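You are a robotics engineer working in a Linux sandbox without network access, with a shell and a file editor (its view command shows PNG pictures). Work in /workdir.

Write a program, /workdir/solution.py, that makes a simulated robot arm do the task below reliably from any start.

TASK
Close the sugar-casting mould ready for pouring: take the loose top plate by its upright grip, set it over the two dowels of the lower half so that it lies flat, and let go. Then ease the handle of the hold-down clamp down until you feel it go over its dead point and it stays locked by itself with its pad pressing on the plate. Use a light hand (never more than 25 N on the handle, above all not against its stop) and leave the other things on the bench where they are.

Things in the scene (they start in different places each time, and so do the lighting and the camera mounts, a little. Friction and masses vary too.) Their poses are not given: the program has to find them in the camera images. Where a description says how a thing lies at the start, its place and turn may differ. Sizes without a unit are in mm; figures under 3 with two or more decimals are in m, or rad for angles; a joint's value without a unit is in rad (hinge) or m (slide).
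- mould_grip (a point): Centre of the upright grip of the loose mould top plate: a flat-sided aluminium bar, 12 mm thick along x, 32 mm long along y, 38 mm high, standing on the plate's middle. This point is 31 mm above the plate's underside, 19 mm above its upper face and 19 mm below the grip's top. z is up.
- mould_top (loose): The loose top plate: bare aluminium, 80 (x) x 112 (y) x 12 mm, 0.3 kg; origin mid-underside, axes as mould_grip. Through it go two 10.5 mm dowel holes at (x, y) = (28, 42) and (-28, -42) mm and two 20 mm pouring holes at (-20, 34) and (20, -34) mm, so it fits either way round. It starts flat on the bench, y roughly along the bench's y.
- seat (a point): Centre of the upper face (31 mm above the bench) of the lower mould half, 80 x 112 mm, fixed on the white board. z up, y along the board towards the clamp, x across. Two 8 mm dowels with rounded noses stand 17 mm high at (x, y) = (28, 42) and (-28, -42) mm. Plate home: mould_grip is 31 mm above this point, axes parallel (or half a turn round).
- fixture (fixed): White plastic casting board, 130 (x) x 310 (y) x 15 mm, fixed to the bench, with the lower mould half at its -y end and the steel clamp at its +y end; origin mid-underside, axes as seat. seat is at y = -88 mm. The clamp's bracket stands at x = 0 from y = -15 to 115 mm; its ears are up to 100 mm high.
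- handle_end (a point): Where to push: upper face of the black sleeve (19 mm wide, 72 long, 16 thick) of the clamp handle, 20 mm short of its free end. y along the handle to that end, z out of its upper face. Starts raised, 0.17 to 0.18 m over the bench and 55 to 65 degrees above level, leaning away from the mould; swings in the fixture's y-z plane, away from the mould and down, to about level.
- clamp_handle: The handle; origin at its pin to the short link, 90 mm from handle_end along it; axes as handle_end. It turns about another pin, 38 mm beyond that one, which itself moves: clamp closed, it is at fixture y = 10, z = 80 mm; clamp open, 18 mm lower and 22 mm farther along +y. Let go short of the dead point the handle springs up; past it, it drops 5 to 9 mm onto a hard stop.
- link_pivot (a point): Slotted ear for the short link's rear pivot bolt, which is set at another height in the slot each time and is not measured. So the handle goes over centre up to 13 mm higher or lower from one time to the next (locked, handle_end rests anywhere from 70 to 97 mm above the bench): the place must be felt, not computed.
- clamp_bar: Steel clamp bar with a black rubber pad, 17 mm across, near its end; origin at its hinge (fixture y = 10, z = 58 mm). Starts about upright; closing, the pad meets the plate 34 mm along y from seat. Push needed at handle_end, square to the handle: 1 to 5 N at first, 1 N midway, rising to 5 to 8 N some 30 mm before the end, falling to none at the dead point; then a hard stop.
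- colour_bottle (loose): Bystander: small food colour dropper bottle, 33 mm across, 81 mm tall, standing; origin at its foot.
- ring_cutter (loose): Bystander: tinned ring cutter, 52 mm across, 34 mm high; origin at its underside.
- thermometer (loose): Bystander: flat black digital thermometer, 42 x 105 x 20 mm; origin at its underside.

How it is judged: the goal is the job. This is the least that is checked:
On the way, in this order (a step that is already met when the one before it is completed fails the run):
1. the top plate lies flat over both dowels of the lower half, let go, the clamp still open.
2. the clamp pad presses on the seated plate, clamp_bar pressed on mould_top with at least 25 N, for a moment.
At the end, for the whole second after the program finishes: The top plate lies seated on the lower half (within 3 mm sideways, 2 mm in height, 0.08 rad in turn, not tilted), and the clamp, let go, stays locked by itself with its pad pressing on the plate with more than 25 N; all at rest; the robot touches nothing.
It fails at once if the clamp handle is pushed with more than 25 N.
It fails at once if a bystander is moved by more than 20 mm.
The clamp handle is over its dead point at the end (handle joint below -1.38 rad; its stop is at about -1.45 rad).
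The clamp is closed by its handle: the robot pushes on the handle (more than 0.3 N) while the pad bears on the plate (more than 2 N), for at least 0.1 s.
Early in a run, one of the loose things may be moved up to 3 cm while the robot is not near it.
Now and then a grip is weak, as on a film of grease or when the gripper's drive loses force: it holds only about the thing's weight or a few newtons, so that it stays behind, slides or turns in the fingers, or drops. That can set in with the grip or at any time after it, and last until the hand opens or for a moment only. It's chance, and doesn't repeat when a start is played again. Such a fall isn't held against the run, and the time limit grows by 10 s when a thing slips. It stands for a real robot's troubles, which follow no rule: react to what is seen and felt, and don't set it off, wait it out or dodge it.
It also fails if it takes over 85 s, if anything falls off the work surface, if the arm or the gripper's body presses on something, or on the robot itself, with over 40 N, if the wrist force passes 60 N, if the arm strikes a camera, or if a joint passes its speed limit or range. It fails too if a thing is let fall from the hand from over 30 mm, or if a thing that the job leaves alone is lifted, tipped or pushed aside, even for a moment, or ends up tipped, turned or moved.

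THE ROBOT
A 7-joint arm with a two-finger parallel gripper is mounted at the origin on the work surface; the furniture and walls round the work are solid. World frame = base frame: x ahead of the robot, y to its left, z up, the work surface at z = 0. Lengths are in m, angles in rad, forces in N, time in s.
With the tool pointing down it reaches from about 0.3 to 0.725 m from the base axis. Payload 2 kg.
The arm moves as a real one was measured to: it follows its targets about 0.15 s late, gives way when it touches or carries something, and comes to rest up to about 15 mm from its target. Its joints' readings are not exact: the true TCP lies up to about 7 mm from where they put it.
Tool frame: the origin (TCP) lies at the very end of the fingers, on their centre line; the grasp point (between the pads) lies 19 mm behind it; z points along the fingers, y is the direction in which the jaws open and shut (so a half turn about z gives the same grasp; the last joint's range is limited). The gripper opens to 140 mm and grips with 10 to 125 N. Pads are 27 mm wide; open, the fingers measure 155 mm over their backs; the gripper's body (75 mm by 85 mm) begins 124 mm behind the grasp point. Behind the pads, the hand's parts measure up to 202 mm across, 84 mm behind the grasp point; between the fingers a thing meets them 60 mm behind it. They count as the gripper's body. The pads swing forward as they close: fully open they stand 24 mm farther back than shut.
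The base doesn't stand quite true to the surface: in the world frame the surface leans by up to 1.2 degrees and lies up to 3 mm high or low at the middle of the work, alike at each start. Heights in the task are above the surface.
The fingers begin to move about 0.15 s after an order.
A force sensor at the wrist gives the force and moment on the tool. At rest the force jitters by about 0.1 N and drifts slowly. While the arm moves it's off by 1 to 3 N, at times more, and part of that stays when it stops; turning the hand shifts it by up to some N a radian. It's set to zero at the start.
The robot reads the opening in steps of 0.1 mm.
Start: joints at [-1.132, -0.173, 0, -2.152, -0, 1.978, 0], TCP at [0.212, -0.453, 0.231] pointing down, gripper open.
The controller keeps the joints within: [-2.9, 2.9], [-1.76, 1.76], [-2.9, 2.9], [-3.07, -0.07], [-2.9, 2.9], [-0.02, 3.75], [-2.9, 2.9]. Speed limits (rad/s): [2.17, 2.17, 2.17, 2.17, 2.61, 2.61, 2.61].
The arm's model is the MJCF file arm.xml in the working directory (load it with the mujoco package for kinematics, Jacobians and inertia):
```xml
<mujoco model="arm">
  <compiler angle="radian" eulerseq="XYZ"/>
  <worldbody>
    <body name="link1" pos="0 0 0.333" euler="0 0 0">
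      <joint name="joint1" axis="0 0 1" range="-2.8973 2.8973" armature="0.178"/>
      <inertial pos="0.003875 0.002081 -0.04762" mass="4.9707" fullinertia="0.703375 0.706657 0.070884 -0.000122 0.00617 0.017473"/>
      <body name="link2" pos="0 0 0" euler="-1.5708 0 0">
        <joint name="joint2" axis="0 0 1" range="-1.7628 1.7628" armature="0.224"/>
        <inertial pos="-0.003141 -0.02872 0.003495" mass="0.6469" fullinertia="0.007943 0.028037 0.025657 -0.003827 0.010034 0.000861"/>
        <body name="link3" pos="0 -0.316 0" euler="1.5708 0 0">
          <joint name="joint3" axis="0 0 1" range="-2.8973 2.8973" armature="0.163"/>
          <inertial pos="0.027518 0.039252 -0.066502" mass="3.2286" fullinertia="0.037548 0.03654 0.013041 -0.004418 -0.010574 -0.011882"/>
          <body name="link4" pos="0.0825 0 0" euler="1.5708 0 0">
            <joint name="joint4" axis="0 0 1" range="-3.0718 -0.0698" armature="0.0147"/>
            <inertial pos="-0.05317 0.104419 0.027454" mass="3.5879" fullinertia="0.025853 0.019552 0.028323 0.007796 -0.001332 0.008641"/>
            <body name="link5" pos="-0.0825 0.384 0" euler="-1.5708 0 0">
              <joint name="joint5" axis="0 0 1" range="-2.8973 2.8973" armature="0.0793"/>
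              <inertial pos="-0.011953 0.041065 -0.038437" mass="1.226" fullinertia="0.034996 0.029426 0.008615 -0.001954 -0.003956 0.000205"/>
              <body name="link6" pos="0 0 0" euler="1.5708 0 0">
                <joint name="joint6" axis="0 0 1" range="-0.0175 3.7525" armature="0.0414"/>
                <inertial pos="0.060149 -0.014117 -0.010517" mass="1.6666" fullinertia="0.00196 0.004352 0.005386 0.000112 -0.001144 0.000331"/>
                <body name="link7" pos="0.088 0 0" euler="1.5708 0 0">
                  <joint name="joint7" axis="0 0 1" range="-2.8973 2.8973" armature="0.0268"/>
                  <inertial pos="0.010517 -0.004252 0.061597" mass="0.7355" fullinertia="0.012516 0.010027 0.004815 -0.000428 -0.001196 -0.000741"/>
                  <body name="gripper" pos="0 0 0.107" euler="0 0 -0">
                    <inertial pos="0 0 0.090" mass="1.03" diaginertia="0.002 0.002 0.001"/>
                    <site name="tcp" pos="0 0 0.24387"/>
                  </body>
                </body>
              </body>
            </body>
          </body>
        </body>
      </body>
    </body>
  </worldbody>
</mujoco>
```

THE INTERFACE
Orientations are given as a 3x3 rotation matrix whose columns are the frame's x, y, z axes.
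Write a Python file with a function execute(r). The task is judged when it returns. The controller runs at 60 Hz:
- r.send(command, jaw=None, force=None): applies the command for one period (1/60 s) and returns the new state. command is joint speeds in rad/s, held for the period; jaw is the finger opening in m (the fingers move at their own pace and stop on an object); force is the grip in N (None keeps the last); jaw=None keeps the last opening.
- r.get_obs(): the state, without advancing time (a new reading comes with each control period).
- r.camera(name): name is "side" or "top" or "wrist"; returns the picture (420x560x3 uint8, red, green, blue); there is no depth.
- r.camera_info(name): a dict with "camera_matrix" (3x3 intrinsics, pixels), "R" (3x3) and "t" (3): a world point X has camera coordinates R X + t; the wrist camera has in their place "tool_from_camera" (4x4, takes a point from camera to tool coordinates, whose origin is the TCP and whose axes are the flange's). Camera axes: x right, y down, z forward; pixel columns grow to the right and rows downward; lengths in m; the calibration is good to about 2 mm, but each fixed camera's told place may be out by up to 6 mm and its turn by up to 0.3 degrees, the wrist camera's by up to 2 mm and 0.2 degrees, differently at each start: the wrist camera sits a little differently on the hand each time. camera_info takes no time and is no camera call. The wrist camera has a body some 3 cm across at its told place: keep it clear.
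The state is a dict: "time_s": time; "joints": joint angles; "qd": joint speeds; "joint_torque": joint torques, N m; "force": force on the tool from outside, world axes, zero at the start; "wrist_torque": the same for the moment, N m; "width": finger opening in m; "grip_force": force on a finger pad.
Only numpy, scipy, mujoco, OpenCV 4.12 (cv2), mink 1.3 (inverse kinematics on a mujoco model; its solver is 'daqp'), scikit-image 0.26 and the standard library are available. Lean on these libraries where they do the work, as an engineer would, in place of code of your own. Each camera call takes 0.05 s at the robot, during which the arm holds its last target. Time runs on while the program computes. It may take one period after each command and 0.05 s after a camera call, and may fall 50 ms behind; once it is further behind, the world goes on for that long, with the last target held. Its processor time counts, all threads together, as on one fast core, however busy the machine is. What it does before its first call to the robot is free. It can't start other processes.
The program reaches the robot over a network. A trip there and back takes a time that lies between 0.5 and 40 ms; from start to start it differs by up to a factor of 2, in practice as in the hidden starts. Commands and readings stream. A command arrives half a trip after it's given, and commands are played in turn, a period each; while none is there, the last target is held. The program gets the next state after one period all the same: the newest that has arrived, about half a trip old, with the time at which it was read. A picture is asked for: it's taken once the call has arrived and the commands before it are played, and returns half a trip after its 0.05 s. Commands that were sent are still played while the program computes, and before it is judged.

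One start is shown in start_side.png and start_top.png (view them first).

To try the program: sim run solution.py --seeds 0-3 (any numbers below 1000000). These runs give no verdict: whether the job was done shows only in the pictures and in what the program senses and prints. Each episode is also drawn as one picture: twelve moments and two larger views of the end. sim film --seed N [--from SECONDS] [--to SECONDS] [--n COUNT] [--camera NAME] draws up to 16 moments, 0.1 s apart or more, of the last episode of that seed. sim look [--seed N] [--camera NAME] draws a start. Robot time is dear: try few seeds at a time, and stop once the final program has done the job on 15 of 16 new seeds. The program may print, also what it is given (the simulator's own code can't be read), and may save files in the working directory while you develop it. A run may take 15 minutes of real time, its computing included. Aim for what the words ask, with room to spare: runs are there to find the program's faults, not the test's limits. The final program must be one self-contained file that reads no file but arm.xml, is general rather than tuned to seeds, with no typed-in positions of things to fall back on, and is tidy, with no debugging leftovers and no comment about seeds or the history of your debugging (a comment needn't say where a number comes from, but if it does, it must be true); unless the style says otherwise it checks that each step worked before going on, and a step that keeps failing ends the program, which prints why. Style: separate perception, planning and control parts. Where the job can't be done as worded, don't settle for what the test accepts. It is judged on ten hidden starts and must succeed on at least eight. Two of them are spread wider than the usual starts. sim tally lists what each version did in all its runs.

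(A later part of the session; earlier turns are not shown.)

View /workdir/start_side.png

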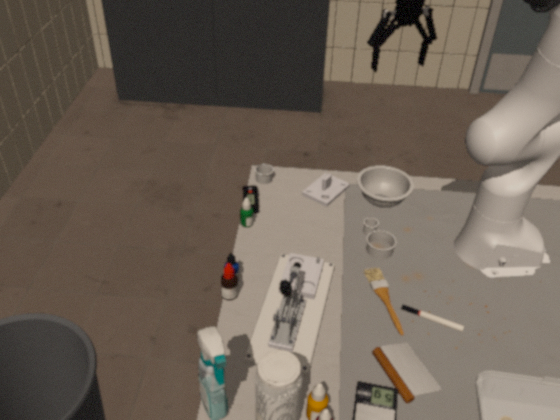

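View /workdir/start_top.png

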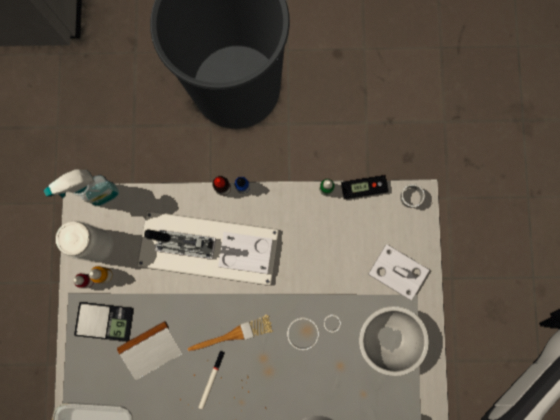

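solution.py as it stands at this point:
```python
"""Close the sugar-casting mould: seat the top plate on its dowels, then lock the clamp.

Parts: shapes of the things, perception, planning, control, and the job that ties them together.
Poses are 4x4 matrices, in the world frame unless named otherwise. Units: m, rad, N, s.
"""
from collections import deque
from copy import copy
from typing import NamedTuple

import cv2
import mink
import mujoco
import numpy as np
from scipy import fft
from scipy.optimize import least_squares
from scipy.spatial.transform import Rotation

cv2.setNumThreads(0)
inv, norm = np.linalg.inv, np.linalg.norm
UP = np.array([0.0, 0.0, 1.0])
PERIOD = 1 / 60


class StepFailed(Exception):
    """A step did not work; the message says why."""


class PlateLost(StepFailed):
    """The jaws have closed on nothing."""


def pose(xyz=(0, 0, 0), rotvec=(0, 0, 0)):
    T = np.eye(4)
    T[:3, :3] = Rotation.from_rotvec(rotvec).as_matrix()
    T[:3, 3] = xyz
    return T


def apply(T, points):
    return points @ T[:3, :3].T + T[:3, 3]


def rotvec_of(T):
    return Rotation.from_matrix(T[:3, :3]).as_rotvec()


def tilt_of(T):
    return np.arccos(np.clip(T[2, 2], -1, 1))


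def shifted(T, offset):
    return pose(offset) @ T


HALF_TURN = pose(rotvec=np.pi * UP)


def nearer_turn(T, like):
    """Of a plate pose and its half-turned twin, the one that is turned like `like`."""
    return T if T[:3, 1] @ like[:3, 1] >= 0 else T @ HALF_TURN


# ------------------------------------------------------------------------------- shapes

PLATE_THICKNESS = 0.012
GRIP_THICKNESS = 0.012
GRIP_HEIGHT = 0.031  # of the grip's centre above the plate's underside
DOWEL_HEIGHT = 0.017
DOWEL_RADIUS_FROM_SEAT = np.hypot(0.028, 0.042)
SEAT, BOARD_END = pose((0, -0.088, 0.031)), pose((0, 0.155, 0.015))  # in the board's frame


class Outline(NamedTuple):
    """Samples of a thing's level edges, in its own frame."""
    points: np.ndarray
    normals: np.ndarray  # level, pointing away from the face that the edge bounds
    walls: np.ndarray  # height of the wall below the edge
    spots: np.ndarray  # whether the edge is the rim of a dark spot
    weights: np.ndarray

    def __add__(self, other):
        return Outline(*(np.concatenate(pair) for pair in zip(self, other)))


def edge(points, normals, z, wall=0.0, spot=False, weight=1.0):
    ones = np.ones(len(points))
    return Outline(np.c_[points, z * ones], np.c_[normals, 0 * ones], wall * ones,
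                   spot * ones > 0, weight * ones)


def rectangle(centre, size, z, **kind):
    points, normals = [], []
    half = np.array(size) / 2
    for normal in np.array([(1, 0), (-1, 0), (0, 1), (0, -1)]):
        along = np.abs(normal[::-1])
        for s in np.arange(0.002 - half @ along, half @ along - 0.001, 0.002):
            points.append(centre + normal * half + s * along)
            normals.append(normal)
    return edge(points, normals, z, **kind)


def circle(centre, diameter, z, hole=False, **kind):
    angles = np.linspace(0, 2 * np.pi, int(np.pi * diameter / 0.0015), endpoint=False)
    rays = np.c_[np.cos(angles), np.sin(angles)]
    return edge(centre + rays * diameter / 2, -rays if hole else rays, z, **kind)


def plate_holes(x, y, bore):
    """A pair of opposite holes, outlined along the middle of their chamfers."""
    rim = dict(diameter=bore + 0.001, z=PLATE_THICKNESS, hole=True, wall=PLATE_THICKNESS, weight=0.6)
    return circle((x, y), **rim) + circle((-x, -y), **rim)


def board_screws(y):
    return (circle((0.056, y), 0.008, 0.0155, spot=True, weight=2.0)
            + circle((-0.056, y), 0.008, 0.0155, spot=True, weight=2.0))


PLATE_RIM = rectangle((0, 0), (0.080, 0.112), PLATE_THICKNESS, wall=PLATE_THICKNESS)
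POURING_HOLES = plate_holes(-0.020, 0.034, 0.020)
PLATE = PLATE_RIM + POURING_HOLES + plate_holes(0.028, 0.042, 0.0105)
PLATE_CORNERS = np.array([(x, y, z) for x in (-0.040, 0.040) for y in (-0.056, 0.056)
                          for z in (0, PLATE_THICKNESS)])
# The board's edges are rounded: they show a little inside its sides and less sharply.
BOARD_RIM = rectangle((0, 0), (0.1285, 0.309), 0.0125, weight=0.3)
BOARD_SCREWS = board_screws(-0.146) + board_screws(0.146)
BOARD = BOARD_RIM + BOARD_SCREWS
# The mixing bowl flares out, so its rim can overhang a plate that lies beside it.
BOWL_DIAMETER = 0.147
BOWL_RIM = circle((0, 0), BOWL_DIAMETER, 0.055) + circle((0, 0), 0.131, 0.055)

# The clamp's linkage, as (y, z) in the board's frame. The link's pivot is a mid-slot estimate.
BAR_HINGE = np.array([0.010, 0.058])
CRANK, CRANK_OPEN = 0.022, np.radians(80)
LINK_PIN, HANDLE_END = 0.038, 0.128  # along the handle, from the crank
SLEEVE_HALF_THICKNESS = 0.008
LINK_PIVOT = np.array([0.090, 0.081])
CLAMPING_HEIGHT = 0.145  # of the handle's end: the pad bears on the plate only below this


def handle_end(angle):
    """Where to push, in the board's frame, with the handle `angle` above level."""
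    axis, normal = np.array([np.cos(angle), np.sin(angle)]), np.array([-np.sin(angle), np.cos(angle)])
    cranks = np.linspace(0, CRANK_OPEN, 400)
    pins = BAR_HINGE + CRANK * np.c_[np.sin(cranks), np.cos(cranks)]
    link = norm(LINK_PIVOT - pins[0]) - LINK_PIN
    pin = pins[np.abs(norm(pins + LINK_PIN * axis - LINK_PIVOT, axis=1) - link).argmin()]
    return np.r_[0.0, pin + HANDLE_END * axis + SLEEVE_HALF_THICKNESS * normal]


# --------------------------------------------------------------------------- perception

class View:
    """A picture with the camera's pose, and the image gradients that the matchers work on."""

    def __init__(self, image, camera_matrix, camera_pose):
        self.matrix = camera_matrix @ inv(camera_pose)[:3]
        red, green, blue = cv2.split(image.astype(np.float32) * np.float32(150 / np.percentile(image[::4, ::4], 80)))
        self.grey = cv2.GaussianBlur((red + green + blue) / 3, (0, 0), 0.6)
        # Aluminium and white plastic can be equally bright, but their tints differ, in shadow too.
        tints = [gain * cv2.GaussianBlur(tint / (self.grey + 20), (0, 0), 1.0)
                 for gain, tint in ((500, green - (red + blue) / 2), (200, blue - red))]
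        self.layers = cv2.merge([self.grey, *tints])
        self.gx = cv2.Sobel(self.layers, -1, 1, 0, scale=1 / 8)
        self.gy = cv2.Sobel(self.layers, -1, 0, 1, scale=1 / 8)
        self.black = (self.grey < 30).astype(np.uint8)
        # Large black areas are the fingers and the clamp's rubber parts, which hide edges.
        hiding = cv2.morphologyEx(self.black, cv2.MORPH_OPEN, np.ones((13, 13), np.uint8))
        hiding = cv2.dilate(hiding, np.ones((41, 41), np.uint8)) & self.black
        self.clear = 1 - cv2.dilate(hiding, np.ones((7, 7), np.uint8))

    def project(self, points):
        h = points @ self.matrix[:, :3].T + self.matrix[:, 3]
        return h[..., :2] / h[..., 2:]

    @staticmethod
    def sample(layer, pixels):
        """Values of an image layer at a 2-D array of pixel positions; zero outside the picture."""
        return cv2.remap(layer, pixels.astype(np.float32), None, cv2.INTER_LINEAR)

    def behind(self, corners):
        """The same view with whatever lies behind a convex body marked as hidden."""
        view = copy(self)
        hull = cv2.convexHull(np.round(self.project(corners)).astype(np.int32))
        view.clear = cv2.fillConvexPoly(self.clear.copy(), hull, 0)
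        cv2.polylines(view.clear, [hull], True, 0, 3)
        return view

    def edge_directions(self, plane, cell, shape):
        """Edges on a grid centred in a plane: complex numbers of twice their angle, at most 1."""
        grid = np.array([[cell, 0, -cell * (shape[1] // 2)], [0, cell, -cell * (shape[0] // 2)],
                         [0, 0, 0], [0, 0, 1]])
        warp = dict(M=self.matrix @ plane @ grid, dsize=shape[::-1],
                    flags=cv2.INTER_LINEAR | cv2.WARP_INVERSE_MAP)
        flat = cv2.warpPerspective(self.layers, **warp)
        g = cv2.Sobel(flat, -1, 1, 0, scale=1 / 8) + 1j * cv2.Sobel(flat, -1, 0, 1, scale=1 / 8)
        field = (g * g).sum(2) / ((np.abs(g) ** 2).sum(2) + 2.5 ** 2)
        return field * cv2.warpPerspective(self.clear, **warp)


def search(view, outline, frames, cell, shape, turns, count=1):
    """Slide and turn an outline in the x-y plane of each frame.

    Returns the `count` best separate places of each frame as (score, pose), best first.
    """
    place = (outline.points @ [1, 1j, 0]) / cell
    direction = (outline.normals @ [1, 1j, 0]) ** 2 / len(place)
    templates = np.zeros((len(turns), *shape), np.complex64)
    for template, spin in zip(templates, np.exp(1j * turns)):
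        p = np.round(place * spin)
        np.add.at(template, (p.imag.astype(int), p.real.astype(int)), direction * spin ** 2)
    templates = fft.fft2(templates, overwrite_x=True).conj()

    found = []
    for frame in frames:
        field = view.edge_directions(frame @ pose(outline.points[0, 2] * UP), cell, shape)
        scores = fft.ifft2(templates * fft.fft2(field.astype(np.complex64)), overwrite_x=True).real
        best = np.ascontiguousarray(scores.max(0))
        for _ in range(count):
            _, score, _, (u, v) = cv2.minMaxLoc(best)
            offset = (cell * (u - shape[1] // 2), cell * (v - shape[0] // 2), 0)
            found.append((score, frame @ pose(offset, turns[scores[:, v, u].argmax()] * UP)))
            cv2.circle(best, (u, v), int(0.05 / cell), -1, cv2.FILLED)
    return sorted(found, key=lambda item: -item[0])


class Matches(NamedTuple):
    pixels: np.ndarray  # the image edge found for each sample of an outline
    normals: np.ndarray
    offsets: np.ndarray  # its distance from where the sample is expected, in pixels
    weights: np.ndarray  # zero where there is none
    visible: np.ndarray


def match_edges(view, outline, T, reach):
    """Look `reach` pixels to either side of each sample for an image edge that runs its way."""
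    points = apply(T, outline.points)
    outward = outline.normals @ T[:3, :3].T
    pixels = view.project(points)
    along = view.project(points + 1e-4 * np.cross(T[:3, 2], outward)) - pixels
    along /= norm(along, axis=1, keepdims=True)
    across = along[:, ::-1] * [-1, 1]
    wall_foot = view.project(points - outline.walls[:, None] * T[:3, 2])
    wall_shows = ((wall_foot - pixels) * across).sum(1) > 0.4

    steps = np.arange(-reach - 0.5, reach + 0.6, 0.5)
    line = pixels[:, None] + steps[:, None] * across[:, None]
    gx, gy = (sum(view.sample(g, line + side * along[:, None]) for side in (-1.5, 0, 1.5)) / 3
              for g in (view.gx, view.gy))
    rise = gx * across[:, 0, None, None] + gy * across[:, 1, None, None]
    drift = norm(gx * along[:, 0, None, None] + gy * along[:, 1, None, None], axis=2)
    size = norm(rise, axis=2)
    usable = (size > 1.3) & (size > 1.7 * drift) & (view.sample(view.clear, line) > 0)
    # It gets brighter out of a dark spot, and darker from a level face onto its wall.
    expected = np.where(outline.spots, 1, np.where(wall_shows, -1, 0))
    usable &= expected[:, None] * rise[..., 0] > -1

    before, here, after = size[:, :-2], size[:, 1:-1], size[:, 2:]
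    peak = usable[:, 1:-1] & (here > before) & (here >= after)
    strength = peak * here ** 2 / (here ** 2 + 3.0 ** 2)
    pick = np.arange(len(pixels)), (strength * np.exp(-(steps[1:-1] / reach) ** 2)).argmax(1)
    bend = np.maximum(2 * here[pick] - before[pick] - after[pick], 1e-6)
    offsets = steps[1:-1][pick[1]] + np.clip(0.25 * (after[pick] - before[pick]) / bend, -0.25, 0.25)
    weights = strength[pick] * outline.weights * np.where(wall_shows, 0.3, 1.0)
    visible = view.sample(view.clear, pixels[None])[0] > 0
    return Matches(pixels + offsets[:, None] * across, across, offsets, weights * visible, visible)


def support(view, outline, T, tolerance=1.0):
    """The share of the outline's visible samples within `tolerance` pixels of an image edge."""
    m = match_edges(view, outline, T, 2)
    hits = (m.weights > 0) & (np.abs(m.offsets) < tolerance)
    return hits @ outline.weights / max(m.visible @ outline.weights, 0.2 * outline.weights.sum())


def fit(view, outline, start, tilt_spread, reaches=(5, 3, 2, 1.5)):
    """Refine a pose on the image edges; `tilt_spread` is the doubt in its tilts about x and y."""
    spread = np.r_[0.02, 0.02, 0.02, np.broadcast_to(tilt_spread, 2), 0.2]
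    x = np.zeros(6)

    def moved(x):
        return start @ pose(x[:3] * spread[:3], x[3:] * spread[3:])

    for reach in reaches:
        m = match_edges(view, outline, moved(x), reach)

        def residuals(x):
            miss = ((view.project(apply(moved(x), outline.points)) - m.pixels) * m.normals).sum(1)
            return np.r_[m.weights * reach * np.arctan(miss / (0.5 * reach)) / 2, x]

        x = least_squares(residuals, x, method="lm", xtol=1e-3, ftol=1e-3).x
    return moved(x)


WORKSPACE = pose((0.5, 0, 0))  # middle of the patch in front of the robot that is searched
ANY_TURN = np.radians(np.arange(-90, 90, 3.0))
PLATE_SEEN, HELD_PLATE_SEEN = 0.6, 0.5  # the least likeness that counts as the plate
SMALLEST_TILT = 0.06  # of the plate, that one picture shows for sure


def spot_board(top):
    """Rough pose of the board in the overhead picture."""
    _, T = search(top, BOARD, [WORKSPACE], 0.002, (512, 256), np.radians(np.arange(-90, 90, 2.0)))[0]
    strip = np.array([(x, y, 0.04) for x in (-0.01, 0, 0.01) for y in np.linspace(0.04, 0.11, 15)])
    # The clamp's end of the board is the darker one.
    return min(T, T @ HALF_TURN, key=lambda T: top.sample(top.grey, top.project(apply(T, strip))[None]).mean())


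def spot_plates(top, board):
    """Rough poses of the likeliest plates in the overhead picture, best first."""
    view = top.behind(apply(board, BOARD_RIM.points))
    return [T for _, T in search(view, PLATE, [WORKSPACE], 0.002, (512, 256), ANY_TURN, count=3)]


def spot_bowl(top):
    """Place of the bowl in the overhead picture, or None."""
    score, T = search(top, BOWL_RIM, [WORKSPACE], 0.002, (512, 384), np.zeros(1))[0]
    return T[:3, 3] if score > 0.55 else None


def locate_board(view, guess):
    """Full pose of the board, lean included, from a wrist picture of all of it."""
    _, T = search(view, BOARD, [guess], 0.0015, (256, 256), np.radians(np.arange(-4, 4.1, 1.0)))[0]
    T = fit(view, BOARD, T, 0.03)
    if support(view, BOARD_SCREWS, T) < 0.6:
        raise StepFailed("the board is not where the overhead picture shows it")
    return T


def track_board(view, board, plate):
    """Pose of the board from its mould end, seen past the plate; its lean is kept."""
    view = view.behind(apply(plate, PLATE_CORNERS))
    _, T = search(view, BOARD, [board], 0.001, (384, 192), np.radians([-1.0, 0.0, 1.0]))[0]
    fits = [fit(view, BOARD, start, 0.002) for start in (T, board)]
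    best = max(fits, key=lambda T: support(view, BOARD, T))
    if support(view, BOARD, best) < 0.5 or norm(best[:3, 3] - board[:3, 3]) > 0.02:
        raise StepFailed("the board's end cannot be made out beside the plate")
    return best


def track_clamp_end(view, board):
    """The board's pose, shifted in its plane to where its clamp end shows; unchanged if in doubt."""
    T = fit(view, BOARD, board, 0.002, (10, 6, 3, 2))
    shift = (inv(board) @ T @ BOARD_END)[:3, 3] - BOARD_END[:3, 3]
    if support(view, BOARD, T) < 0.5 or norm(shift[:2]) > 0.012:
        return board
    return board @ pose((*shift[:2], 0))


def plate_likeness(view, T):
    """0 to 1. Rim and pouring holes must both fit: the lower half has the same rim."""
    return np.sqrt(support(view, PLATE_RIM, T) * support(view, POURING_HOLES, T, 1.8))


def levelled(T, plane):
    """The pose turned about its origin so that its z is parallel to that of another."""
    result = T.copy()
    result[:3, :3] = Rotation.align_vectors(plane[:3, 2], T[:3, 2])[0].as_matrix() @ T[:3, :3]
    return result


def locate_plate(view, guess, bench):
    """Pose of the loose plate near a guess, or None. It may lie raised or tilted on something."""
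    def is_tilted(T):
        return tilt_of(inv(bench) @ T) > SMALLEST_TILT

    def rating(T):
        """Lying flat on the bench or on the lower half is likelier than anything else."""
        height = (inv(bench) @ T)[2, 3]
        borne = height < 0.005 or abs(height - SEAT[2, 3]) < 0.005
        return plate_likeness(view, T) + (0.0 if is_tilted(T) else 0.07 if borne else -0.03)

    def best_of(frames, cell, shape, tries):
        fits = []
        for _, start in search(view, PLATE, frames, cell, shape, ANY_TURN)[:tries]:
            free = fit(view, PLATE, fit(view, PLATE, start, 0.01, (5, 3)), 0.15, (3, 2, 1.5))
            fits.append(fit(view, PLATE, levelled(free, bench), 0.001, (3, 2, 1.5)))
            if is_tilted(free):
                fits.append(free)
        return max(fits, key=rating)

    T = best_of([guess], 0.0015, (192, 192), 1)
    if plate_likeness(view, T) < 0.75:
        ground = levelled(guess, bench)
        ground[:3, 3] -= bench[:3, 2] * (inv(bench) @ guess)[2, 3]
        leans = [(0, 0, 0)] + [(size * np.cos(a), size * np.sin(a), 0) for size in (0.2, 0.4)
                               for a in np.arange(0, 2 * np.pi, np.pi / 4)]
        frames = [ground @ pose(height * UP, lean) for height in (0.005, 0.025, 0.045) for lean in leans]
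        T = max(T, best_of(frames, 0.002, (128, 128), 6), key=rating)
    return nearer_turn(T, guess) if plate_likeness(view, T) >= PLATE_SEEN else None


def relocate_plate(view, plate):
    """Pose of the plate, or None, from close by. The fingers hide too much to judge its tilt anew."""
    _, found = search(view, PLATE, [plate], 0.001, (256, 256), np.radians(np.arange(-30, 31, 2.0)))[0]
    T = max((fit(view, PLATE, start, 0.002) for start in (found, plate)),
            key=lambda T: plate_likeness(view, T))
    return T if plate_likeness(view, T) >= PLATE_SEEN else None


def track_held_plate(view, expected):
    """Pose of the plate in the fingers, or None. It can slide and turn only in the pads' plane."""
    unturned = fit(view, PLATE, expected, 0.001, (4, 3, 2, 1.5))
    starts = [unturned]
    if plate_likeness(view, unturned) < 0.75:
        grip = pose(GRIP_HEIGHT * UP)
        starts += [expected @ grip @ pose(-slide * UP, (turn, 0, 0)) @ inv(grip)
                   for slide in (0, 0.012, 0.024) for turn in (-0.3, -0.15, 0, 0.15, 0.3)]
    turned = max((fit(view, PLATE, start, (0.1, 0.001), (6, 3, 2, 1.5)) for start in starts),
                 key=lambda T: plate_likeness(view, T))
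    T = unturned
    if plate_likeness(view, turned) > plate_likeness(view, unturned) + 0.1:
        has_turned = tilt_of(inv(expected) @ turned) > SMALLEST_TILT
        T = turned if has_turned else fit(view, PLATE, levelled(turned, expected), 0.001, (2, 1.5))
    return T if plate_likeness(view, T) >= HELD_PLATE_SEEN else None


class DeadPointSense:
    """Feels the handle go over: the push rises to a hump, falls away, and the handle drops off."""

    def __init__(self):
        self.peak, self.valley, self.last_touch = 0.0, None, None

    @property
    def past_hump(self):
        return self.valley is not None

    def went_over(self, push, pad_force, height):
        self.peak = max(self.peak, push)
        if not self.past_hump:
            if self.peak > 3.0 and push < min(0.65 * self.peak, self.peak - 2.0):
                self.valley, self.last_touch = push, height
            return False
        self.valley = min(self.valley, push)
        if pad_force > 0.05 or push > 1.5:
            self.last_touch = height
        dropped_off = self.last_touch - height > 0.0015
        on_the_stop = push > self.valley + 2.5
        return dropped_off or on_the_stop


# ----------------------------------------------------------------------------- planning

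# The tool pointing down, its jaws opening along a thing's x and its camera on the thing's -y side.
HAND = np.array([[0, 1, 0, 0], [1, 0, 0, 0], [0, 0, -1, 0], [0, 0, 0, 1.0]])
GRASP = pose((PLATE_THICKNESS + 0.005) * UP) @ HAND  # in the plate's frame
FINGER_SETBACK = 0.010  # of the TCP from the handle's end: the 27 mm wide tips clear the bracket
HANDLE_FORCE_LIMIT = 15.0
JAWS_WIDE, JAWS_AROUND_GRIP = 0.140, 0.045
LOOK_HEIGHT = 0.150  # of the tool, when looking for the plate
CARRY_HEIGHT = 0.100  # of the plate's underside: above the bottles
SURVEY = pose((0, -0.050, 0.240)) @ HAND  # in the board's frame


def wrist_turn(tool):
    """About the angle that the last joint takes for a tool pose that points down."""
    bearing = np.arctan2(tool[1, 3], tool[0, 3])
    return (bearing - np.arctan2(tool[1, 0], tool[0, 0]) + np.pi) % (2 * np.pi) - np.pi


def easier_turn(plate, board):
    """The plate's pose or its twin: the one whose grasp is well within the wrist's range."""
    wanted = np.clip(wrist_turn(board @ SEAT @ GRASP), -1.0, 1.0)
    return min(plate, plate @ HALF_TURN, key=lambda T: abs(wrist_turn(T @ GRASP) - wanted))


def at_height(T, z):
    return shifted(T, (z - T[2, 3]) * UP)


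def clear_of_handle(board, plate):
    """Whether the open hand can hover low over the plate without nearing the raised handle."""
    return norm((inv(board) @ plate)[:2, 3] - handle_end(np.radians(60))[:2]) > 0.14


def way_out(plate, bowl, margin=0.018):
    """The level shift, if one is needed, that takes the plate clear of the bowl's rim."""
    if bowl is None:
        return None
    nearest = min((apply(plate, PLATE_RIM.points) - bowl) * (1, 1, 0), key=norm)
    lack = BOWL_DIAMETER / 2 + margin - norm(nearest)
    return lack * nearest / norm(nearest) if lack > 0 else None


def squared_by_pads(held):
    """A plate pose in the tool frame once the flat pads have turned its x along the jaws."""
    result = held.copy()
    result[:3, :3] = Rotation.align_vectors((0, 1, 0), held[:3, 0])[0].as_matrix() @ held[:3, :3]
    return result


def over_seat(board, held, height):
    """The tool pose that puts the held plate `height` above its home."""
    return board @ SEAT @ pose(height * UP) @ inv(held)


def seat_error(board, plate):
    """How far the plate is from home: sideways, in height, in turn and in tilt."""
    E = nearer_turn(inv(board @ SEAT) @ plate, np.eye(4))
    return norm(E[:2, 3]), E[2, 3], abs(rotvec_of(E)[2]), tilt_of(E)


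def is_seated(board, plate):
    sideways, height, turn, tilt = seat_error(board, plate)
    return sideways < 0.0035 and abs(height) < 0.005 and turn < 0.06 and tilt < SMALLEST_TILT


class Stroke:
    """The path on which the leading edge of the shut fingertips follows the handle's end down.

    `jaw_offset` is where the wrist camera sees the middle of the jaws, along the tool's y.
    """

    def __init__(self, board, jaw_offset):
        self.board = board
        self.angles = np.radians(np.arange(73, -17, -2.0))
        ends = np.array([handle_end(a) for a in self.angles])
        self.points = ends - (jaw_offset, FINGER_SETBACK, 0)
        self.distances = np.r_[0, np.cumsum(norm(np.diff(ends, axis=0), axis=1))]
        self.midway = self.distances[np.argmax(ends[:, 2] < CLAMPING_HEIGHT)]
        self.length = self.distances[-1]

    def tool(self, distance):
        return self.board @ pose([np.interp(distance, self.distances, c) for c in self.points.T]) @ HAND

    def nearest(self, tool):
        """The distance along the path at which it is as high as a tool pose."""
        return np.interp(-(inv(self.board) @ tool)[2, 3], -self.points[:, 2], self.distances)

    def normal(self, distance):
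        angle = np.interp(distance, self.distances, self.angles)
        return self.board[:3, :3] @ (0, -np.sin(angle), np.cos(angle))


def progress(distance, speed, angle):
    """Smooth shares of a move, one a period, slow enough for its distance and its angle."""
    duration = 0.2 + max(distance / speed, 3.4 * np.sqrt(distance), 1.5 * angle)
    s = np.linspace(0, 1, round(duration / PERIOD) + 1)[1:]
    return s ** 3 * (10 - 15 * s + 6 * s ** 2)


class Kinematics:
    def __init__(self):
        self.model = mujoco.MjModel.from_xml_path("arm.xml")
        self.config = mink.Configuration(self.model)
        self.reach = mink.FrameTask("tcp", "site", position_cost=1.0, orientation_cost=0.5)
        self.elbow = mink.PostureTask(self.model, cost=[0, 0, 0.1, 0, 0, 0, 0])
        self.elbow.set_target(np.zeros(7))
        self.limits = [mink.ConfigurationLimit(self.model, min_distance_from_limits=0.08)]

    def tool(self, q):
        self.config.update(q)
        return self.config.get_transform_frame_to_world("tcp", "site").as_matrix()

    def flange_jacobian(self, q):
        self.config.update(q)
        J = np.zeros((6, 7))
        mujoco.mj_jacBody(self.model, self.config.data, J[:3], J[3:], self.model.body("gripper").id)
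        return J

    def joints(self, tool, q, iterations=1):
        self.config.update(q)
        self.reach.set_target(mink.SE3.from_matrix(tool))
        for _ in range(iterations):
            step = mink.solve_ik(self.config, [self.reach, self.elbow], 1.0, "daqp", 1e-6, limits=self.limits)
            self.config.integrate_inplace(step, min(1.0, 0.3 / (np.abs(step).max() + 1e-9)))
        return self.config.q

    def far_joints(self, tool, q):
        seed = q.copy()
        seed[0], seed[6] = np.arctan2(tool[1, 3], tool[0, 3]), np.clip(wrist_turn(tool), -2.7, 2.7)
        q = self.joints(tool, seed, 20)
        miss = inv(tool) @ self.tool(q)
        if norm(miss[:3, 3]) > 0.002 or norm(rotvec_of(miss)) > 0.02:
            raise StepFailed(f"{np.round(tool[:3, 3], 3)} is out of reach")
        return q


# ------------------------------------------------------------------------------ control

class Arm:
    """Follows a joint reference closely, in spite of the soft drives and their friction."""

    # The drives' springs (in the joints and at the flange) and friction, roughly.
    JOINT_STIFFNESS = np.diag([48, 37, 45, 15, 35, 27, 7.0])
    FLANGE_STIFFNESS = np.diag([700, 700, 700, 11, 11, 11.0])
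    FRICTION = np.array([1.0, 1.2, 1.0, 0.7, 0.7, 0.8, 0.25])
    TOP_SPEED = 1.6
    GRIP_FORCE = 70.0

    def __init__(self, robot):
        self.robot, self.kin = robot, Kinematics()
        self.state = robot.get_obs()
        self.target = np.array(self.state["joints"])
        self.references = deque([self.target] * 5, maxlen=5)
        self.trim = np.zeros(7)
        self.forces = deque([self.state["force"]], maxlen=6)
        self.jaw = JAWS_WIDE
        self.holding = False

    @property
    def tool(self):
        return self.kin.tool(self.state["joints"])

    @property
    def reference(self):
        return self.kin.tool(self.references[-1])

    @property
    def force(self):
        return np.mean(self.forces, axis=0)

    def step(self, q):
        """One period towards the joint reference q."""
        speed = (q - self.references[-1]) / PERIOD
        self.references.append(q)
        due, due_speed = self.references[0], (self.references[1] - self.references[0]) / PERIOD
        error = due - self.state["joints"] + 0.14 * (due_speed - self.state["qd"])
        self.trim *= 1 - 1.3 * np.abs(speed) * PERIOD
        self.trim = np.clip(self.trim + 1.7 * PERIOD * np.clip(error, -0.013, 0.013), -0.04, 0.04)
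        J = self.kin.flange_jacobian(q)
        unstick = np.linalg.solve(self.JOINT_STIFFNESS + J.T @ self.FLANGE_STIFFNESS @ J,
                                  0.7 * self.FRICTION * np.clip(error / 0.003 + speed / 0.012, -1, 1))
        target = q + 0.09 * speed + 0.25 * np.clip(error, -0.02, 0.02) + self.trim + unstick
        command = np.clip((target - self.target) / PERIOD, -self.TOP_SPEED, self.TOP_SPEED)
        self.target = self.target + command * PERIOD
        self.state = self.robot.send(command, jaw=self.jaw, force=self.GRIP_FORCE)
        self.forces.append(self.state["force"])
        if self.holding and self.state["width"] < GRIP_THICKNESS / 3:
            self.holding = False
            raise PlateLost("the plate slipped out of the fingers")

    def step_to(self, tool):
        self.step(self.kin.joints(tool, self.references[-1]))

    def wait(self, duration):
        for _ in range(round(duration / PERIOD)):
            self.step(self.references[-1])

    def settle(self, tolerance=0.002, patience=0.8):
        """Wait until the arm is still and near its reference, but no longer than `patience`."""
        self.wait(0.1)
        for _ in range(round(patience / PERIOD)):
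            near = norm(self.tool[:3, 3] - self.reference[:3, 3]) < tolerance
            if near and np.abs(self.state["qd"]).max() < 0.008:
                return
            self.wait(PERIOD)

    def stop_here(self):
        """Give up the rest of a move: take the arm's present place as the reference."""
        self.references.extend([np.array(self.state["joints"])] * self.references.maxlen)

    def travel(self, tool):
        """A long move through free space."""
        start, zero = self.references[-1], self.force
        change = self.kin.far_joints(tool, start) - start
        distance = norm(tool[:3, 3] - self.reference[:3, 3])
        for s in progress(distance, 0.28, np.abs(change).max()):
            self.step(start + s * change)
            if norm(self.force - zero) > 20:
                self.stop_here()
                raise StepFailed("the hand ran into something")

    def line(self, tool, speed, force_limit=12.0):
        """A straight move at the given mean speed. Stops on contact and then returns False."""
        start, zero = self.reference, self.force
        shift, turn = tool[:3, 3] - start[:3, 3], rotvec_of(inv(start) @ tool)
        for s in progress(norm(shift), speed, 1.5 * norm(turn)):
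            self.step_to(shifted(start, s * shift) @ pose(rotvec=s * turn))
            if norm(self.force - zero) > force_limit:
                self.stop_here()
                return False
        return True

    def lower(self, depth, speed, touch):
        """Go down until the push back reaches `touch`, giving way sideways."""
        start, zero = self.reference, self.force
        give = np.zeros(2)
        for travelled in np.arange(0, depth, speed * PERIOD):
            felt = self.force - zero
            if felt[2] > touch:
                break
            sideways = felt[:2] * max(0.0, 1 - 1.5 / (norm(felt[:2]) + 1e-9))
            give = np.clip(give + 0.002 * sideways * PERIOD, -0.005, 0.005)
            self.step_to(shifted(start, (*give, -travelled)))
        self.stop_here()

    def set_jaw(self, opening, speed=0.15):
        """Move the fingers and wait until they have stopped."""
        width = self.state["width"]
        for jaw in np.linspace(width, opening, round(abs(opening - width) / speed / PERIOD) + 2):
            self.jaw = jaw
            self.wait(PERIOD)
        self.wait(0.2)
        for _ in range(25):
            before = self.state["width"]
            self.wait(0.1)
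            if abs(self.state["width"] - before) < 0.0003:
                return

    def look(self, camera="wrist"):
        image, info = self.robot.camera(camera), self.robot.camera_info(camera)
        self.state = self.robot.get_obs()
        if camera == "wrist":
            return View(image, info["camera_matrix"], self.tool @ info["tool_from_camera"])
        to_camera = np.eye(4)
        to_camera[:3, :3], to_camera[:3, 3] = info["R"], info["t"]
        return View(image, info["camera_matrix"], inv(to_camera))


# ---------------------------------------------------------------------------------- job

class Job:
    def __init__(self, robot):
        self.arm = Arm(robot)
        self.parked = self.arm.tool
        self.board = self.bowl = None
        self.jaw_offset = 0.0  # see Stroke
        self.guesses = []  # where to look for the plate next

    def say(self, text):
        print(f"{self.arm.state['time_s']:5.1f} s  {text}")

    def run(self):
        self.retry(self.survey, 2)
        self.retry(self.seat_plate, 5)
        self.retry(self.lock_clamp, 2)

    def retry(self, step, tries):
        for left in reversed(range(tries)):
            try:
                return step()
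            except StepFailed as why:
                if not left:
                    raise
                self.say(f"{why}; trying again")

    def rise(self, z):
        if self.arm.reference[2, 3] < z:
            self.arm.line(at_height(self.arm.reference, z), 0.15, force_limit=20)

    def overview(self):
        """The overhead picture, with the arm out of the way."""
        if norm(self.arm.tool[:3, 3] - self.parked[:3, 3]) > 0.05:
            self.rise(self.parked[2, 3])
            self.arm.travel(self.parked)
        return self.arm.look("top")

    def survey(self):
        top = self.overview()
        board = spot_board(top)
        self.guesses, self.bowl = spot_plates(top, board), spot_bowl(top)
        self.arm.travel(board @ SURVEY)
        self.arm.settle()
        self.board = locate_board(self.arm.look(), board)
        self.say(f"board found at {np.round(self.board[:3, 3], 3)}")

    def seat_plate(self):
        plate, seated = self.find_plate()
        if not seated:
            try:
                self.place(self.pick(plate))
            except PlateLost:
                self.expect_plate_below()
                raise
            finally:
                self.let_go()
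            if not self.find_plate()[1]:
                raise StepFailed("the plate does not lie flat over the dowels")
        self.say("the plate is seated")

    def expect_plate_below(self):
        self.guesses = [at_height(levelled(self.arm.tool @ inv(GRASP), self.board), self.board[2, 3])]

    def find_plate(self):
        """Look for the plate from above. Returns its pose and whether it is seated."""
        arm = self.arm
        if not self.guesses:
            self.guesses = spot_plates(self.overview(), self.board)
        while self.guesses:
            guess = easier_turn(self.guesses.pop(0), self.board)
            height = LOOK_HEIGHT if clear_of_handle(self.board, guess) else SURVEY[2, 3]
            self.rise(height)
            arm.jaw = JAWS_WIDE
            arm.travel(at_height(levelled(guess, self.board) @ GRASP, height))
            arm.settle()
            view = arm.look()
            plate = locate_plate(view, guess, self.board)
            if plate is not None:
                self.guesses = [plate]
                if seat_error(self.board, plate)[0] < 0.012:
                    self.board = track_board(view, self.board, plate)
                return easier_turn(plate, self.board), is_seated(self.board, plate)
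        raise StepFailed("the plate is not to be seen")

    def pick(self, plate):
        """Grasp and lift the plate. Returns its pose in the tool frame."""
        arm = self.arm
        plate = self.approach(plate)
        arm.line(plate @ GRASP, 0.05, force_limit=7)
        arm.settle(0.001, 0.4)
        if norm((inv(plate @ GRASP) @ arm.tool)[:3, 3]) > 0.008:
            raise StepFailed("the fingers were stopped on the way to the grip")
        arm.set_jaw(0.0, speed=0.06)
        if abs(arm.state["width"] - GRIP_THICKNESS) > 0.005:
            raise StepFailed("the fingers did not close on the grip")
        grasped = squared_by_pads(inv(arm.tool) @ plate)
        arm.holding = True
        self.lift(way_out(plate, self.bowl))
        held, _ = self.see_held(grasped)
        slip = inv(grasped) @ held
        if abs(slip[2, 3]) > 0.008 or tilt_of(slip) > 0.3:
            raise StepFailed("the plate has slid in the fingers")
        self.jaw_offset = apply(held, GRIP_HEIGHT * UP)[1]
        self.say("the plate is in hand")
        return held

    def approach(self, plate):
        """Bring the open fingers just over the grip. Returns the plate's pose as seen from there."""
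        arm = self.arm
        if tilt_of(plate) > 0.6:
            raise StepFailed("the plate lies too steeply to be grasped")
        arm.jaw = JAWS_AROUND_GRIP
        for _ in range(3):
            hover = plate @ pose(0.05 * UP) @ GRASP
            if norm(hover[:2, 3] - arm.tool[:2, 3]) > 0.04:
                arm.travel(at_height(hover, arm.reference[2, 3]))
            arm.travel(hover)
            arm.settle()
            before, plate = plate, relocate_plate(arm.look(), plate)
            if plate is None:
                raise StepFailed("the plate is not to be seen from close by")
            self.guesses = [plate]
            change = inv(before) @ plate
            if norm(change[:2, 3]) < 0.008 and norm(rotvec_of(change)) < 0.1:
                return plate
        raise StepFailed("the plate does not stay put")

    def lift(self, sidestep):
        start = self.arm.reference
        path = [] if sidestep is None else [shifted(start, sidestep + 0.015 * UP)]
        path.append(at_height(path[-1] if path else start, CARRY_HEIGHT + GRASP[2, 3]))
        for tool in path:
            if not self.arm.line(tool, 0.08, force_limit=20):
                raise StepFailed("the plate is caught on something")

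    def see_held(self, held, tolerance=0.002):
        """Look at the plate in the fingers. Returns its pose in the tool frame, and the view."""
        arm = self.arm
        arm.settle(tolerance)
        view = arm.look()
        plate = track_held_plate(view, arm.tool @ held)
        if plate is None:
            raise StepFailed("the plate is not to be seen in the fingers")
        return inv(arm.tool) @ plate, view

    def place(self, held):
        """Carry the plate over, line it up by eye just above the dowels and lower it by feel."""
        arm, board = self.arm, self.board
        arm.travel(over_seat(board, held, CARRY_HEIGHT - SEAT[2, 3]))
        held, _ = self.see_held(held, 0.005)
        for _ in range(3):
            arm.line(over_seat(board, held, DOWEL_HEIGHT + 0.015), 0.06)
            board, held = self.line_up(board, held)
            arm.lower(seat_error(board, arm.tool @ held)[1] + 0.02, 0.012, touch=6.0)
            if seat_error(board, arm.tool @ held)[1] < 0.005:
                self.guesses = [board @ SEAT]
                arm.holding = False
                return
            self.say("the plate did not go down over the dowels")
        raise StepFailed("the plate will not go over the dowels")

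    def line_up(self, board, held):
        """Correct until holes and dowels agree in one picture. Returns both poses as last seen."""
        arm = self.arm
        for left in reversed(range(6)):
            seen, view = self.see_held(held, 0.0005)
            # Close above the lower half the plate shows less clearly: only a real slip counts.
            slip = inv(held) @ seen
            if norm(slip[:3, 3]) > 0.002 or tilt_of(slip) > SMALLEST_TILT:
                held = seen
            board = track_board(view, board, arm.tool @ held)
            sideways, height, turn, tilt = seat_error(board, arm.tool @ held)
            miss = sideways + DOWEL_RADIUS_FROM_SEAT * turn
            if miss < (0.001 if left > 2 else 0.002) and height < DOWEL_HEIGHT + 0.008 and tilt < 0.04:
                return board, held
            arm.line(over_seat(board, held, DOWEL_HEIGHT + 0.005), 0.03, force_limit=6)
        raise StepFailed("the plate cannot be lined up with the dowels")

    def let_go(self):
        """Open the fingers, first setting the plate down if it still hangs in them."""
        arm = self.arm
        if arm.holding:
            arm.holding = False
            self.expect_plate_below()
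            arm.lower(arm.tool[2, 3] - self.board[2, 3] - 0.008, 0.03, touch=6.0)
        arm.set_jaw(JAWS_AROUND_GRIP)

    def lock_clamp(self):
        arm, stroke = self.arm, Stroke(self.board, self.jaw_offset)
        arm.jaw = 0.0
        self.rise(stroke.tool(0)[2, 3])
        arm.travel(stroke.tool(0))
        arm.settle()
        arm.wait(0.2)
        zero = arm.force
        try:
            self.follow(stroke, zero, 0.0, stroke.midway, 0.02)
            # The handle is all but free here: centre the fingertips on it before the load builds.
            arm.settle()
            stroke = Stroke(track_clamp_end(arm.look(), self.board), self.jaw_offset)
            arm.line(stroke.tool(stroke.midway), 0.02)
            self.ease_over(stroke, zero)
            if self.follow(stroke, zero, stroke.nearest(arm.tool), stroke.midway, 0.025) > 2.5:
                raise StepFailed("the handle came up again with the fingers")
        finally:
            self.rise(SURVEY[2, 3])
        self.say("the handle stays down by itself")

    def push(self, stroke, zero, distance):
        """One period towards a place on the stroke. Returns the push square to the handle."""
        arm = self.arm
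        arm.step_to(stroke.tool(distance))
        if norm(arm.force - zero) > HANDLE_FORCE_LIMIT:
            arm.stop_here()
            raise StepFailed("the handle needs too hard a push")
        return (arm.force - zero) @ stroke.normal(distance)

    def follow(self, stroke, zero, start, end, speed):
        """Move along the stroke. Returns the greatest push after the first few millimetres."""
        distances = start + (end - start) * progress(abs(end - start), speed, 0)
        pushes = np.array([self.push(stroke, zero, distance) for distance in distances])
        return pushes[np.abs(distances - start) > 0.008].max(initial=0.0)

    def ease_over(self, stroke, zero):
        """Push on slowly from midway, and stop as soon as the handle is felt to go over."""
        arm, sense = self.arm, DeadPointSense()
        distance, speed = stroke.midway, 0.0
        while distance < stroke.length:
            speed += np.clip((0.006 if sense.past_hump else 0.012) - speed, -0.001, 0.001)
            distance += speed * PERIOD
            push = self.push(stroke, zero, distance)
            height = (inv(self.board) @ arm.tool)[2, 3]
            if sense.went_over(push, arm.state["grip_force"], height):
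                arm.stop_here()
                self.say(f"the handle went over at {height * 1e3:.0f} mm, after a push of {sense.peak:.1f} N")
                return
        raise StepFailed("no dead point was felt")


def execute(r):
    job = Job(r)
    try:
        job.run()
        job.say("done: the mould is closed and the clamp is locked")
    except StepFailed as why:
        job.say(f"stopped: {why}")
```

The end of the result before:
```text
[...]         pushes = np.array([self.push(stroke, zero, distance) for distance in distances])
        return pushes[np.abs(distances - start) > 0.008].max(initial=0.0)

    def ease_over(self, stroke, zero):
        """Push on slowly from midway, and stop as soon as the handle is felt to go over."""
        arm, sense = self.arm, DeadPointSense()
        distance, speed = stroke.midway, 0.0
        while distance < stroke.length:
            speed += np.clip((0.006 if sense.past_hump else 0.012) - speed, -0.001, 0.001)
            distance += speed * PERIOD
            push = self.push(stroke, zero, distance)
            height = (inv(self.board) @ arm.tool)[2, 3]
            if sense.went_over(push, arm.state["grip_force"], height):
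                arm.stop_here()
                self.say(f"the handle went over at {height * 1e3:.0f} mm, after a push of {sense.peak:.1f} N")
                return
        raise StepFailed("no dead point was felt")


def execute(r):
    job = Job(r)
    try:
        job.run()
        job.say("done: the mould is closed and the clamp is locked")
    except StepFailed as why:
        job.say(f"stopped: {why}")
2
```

```bash
cd /workdir; python - <<'E'
exec(open('dev/ed.py').read())
rep("""        red, green, blue = cv2.split(image.astype(np.float32) * np.float32(150 / np.percentile(image[::4, ::4], 80)))
""","""        exposure = np.float32(150 / np.percentile(image[::4, ::4], 80))
        red, green, blue = cv2.split(image * exposure)
""")
rep("""        self.black = (self.grey < 30).astype(np.uint8)
        # Large black areas are the fingers and the clamp's rubber parts, which hide edges.
        hiding = cv2.morphologyEx(self.black,""","""        # Large black areas are the fingers and the clamp's rubber parts, which hide edges.
        black = (self.grey < 30).astype(np.uint8)
        hiding = cv2.morphologyEx(black,""")
rep("& self.black","& black")
cut("    # The clamp's end of the board is the darker one.","def spot_bowl",'''
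    def brightness(T):
        return top.sample(top.grey, top.project(apply(T, strip))[None]).mean()

    return min(T, T @ HALF_TURN, key=brightness)  # the clamp's end is the darker one


def spot_plate(top, board):
    """Rough pose of the plate in the overhead picture, or None if it is not beside the board."""
    view = top.behind(apply(board, BOARD_RIM.points))
    score, T = search(view, PLATE, [WORKSPACE], 0.002, (512, 256), ANY_TURN)[0]
    return T if score > 0.5 else None


''')
rep("""    def best_of(frames, cell, shape, tries):
        fits = []
        for _, start in search(view, PLATE, frames, cell, shape, ANY_TURN)[:tries]:""","""    def best_of(found):
        fits = []
        for _, start in found:""")
rep("best_of([guess], 0.0015, (192, 192), 1)","best_of(search(view, PLATE, [guess], 0.0015, (256, 256), ANY_TURN, count=2))")
rep("best_of(frames, 0.002, (128, 128), 6)","best_of(search(view, PLATE, frames, 0.002, (160, 160), ANY_TURN)[:6])")
rep("self.guesses = []  # where to look for the plate next","self.guess = None  # where to look for the plate next")
rep("self.guesses, self.bowl = spot_plates(top, board), spot_bowl(top)","self.guess, self.bowl = spot_plate(top, board), spot_bowl(top)")
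rep("self.guesses = [at_height(levelled(self.arm.tool @ inv(GRASP), self.board), self.board[2, 3])]","self.guess = at_height(levelled(self.arm.tool @ inv(GRASP), self.board), self.board[2, 3])")
cut("        if not self.guesses:","    def pick(",'''        if self.guess is None:
            self.guess = spot_plate(self.overview(), self.board)
        guess = easier_turn(self.board @ SEAT if self.guess is None else self.guess, self.board)
        self.guess = None
        height = LOOK_HEIGHT if clear_of_handle(self.board, guess) else SURVEY[2, 3]
        self.rise(height)
        arm.jaw = JAWS_WIDE
        arm.travel(at_height(levelled(guess, self.board) @ GRASP, height))
        arm.settle()
        view = arm.look()
        self.guess = plate = locate_plate(view, guess, self.board)
        if plate is None:
            raise StepFailed("the plate is not to be seen")
        if seat_error(self.board, plate)[0] < 0.012:
            self.board = track_board(view, self.board, plate)
        return easier_turn(plate, self.board), is_seated(self.board, plate)

''')
rep("self.guesses = [plate]","self.guess = plate");rep("self.guesses = [board @ SEAT]","self.guess = board @ SEAT")
rep("""        if self.arm.reference[2, 3] < z:
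            self.arm.line(at_height(self.arm.reference, z), 0.15, force_limit=20)
""","""        here = self.arm.reference
        if here[2, 3] < z and not self.arm.line(at_height(here, z), 0.15, force_limit=25):
            raise StepFailed("the hand is caught on something")
""")
rep('''    def lower(self, depth, speed, touch):
        """Go down until the push back reaches `touch`, giving way sideways."""
        start, zero = self.reference, self.force
''','''    def lower(self, depth, speed, touch):
        """Go down, giving way sideways, until the upward force reads `touch`."""
        start, zero = self.reference, self.force
''')
rep("""            felt = self.force - zero
            if felt[2] > touch:
                break
            sideways = felt[:2] * max(0.0, 1 - 1.5 / (norm(felt[:2]) + 1e-9))
""","""            if self.force[2] > touch:
                break
            felt = (self.force - zero)[:2]
            sideways = felt * max(0.0, 1 - 1.5 / (norm(felt) + 1e-9))
""")
rep("0.012, touch=6.0)","0.012, arm.force[2] + 6.0)")
cut("        if arm.holding:\n            arm.holding = False\n            self.expect","    def lock_clamp",'''        if arm.holding:
            arm.holding = False
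            self.expect_plate_below()
            arm.wait(0.3)
            if not arm.jaws_empty:
                arm.lower(arm.tool[2, 3] - self.board[2, 3] - 0.008, 0.025, self.empty_force + 4.0)
        arm.set_jaw(JAWS_AROUND_GRIP)

''')
rep("""        if self.holding and self.state["width"] < GRIP_THICKNESS / 3:""","""        if self.holding and self.jaws_empty:""")
rep('''    def step(self, q):''','''    @property
    def jaws_empty(self):
        return self.state["width"] < GRIP_THICKNESS / 3

    def step(self, q):''')
rep("        self.jaw_offset = 0.0  # see Stroke\n","        self.jaw_offset = 0.0  # see Stroke\n        self.empty_force = 0.0  # upward force that the sensor read just before the grasp\n")
rep("            arm.settle()\n            before, plate","            arm.settle()\n            self.empty_force = arm.force[2]\n            before, plate")
rep("stroke.midway, 0.025) > 2.5","stroke.midway, 0.025) > 3.0")
rep("""            self.rise(SURVEY[2, 3])
        self.say""","""            self.rise(SURVEY[2, 3])
        arm.settle()
        self.say""")
rep("def nearest(self, tool)","def reached(self, tool)");rep("stroke.nearest(","stroke.reached(")
rep("""        error = due - self""","""        # The arm is some periods late: compare with the reference of then, looking a little ahead.
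        error = due - self""")
rep("""        J = self.kin.flange_jacobian(q)
""","""        # Stretch the springs by most of what friction takes, the way each joint has to go.
        J = self.kin.flange_jacobian(q)
""")
save()
E
grep -n guesses solution.py; awk 'length>110' solution.py; sim run solution.py --seeds 1000-1007
```

```text
seed 1000: ran (40.83 s, 2.02 s of it while the program computed)
  peaks (forces smoothed over 0.04 s; joint_speed as a share of its limit): {'wrist_N': 7.46, 'joint_speed': 0.44}
  printed:
      4.4 s  board found at [0.439 0.206 0.   ]
     12.7 s  the plate is in hand
     22.7 s  the plate is seated
     35.8 s  the handle went over at 92 mm, after a push of 7.5 N
     39.5 s  the handle stays down by itself
     39.5 s  done: the mould is closed and the clamp is locked
seed 1001: ran (41.93 s, 2.0 s of it while the program computed)
  peaks (forces smoothed over 0.04 s; joint_speed as a share of its limit): {'wrist_N': 6.42, 'joint_speed': 0.44}
  printed:
      4.4 s  board found at [ 0.43   0.238 -0.   ]
     12.7 s  the plate is in hand
     23.5 s  the plate is seated
     36.6 s  the handle went over at 84 mm, after a push of 6.7 N
     40.6 s  the handle stays down by itself
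     40.6 s  done: the mould is closed and the clamp is locked
seed 1002: ran (38.38 s, 1.8 s of it while the program computed)
  peaks (forces smoothed over 0.04 s; joint_speed as a share of its limit): {'wrist_N': 8.74, 'joint_speed': 0.43}
  printed:
      4.2 s  board found at [0.432 0.119 0.002]
     11.8 s  the plate is in hand
     21.0 s  the plate is seated
     33.6 s  the handle went over at 97 mm, after a push of 6.5 N
     37.1 s  the handle stays down by itself
     37.1 s  done: the mould is closed and the clamp is locked
seed 1003: ran (38.8 s, 1.52 s of it while the program computed)
  peaks (forces smoothed over 0.04 s; joint_speed as a share of its limit): {'wrist_N': 11.27, 'joint_speed': 0.44}
  printed:
      4.5 s  board found at [ 0.45   0.256 -0.001]
     12.5 s  the plate is in hand
     22.0 s  the plate is seated
     34.2 s  the handle went over at 103 mm, after a push of 6.0 N
     37.5 s  the handle stays down by itself
     37.5 s  done: the mould is closed and the clamp is locked
seed 1004: ran (40.67 s, 1.82 s of it while the program computed)
  peaks (forces smoothed over 0.04 s; joint_speed as a share of its limit): {'wrist_N': 6.96, 'joint_speed': 0.4}
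  printed:
      3.6 s  board found at [0.428 0.097 0.001]
     12.0 s  the plate is in hand
     21.8 s  the plate is seated
     35.3 s  the handle went over at 84 mm, after a push of 7.1 N
     39.4 s  the handle stays down by itself
     39.4 s  done: the mould is closed and the clamp is locked
seed 1005: ran (41.12 s, 3.05 s of it while the program computed)
  peaks (forces smoothed over 0.04 s; joint_speed as a share of its limit): {'wrist_N': 7.62, 'joint_speed': 0.44}
  printed:
      5.7 s  board found at [0.443 0.215 0.   ]
     13.9 s  the plate is in hand
     23.5 s  the plate is seated
     36.2 s  the handle went over at 95 mm, after a push of 7.7 N
     39.8 s  the handle stays down by itself
     39.8 s  done: the mould is closed and the clamp is locked
seed 1006: ran (39.42 s, 1.59 s of it while the program computed)
  peaks (forces smoothed over 0.04 s; joint_speed as a share of its limit): {'wrist_N': 7.56, 'joint_speed': 0.4}
  printed:
      4.1 s  board found at [ 0.453  0.118 -0.002]
     12.9 s  the plate is in hand
     22.1 s  the plate is seated
     34.6 s  the handle went over at 97 mm, after a push of 7.0 N
     38.1 s  the handle stays down by itself
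     38.1 s  done: the mould is closed and the clamp is locked
seed 1007: ran (40.38 s, 1.68 s of it while the program computed)
  peaks (forces smoothed over 0.04 s; joint_speed as a share of its limit): {'wrist_N': 7.23, 'joint_speed': 0.43}
  printed:
      4.5 s  board found at [ 0.457  0.198 -0.001]
     12.5 s  the plate is in hand
     22.3 s  the plate is seated
     35.2 s  the handle went over at 89 mm, after a push of 7.4 N
     39.1 s  the handle stays down by itself
     39.1 s  done: the mould is closed and the clamp is locked
seed 1000 drawn, picture: /workdir/pics/film_25_1000.png
seed 1001 drawn, picture: /workdir/pics/film_25_1001.png
seed 1002 drawn, picture: /workdir/pics/film_25_1002.png
seed 1003 drawn, picture: /workdir/pics/film_25_1003.png
seed 1004 drawn, picture: /workdir/pics/film_25_1004.png
seed 1005 drawn, picture: /workdir/pics/film_25_1005.png
seed 1006 drawn, picture: /workdir/pics/film_25_1006.png
seed 1007 drawn, picture: /workdir/pics/film_25_1007.png
8 run
```

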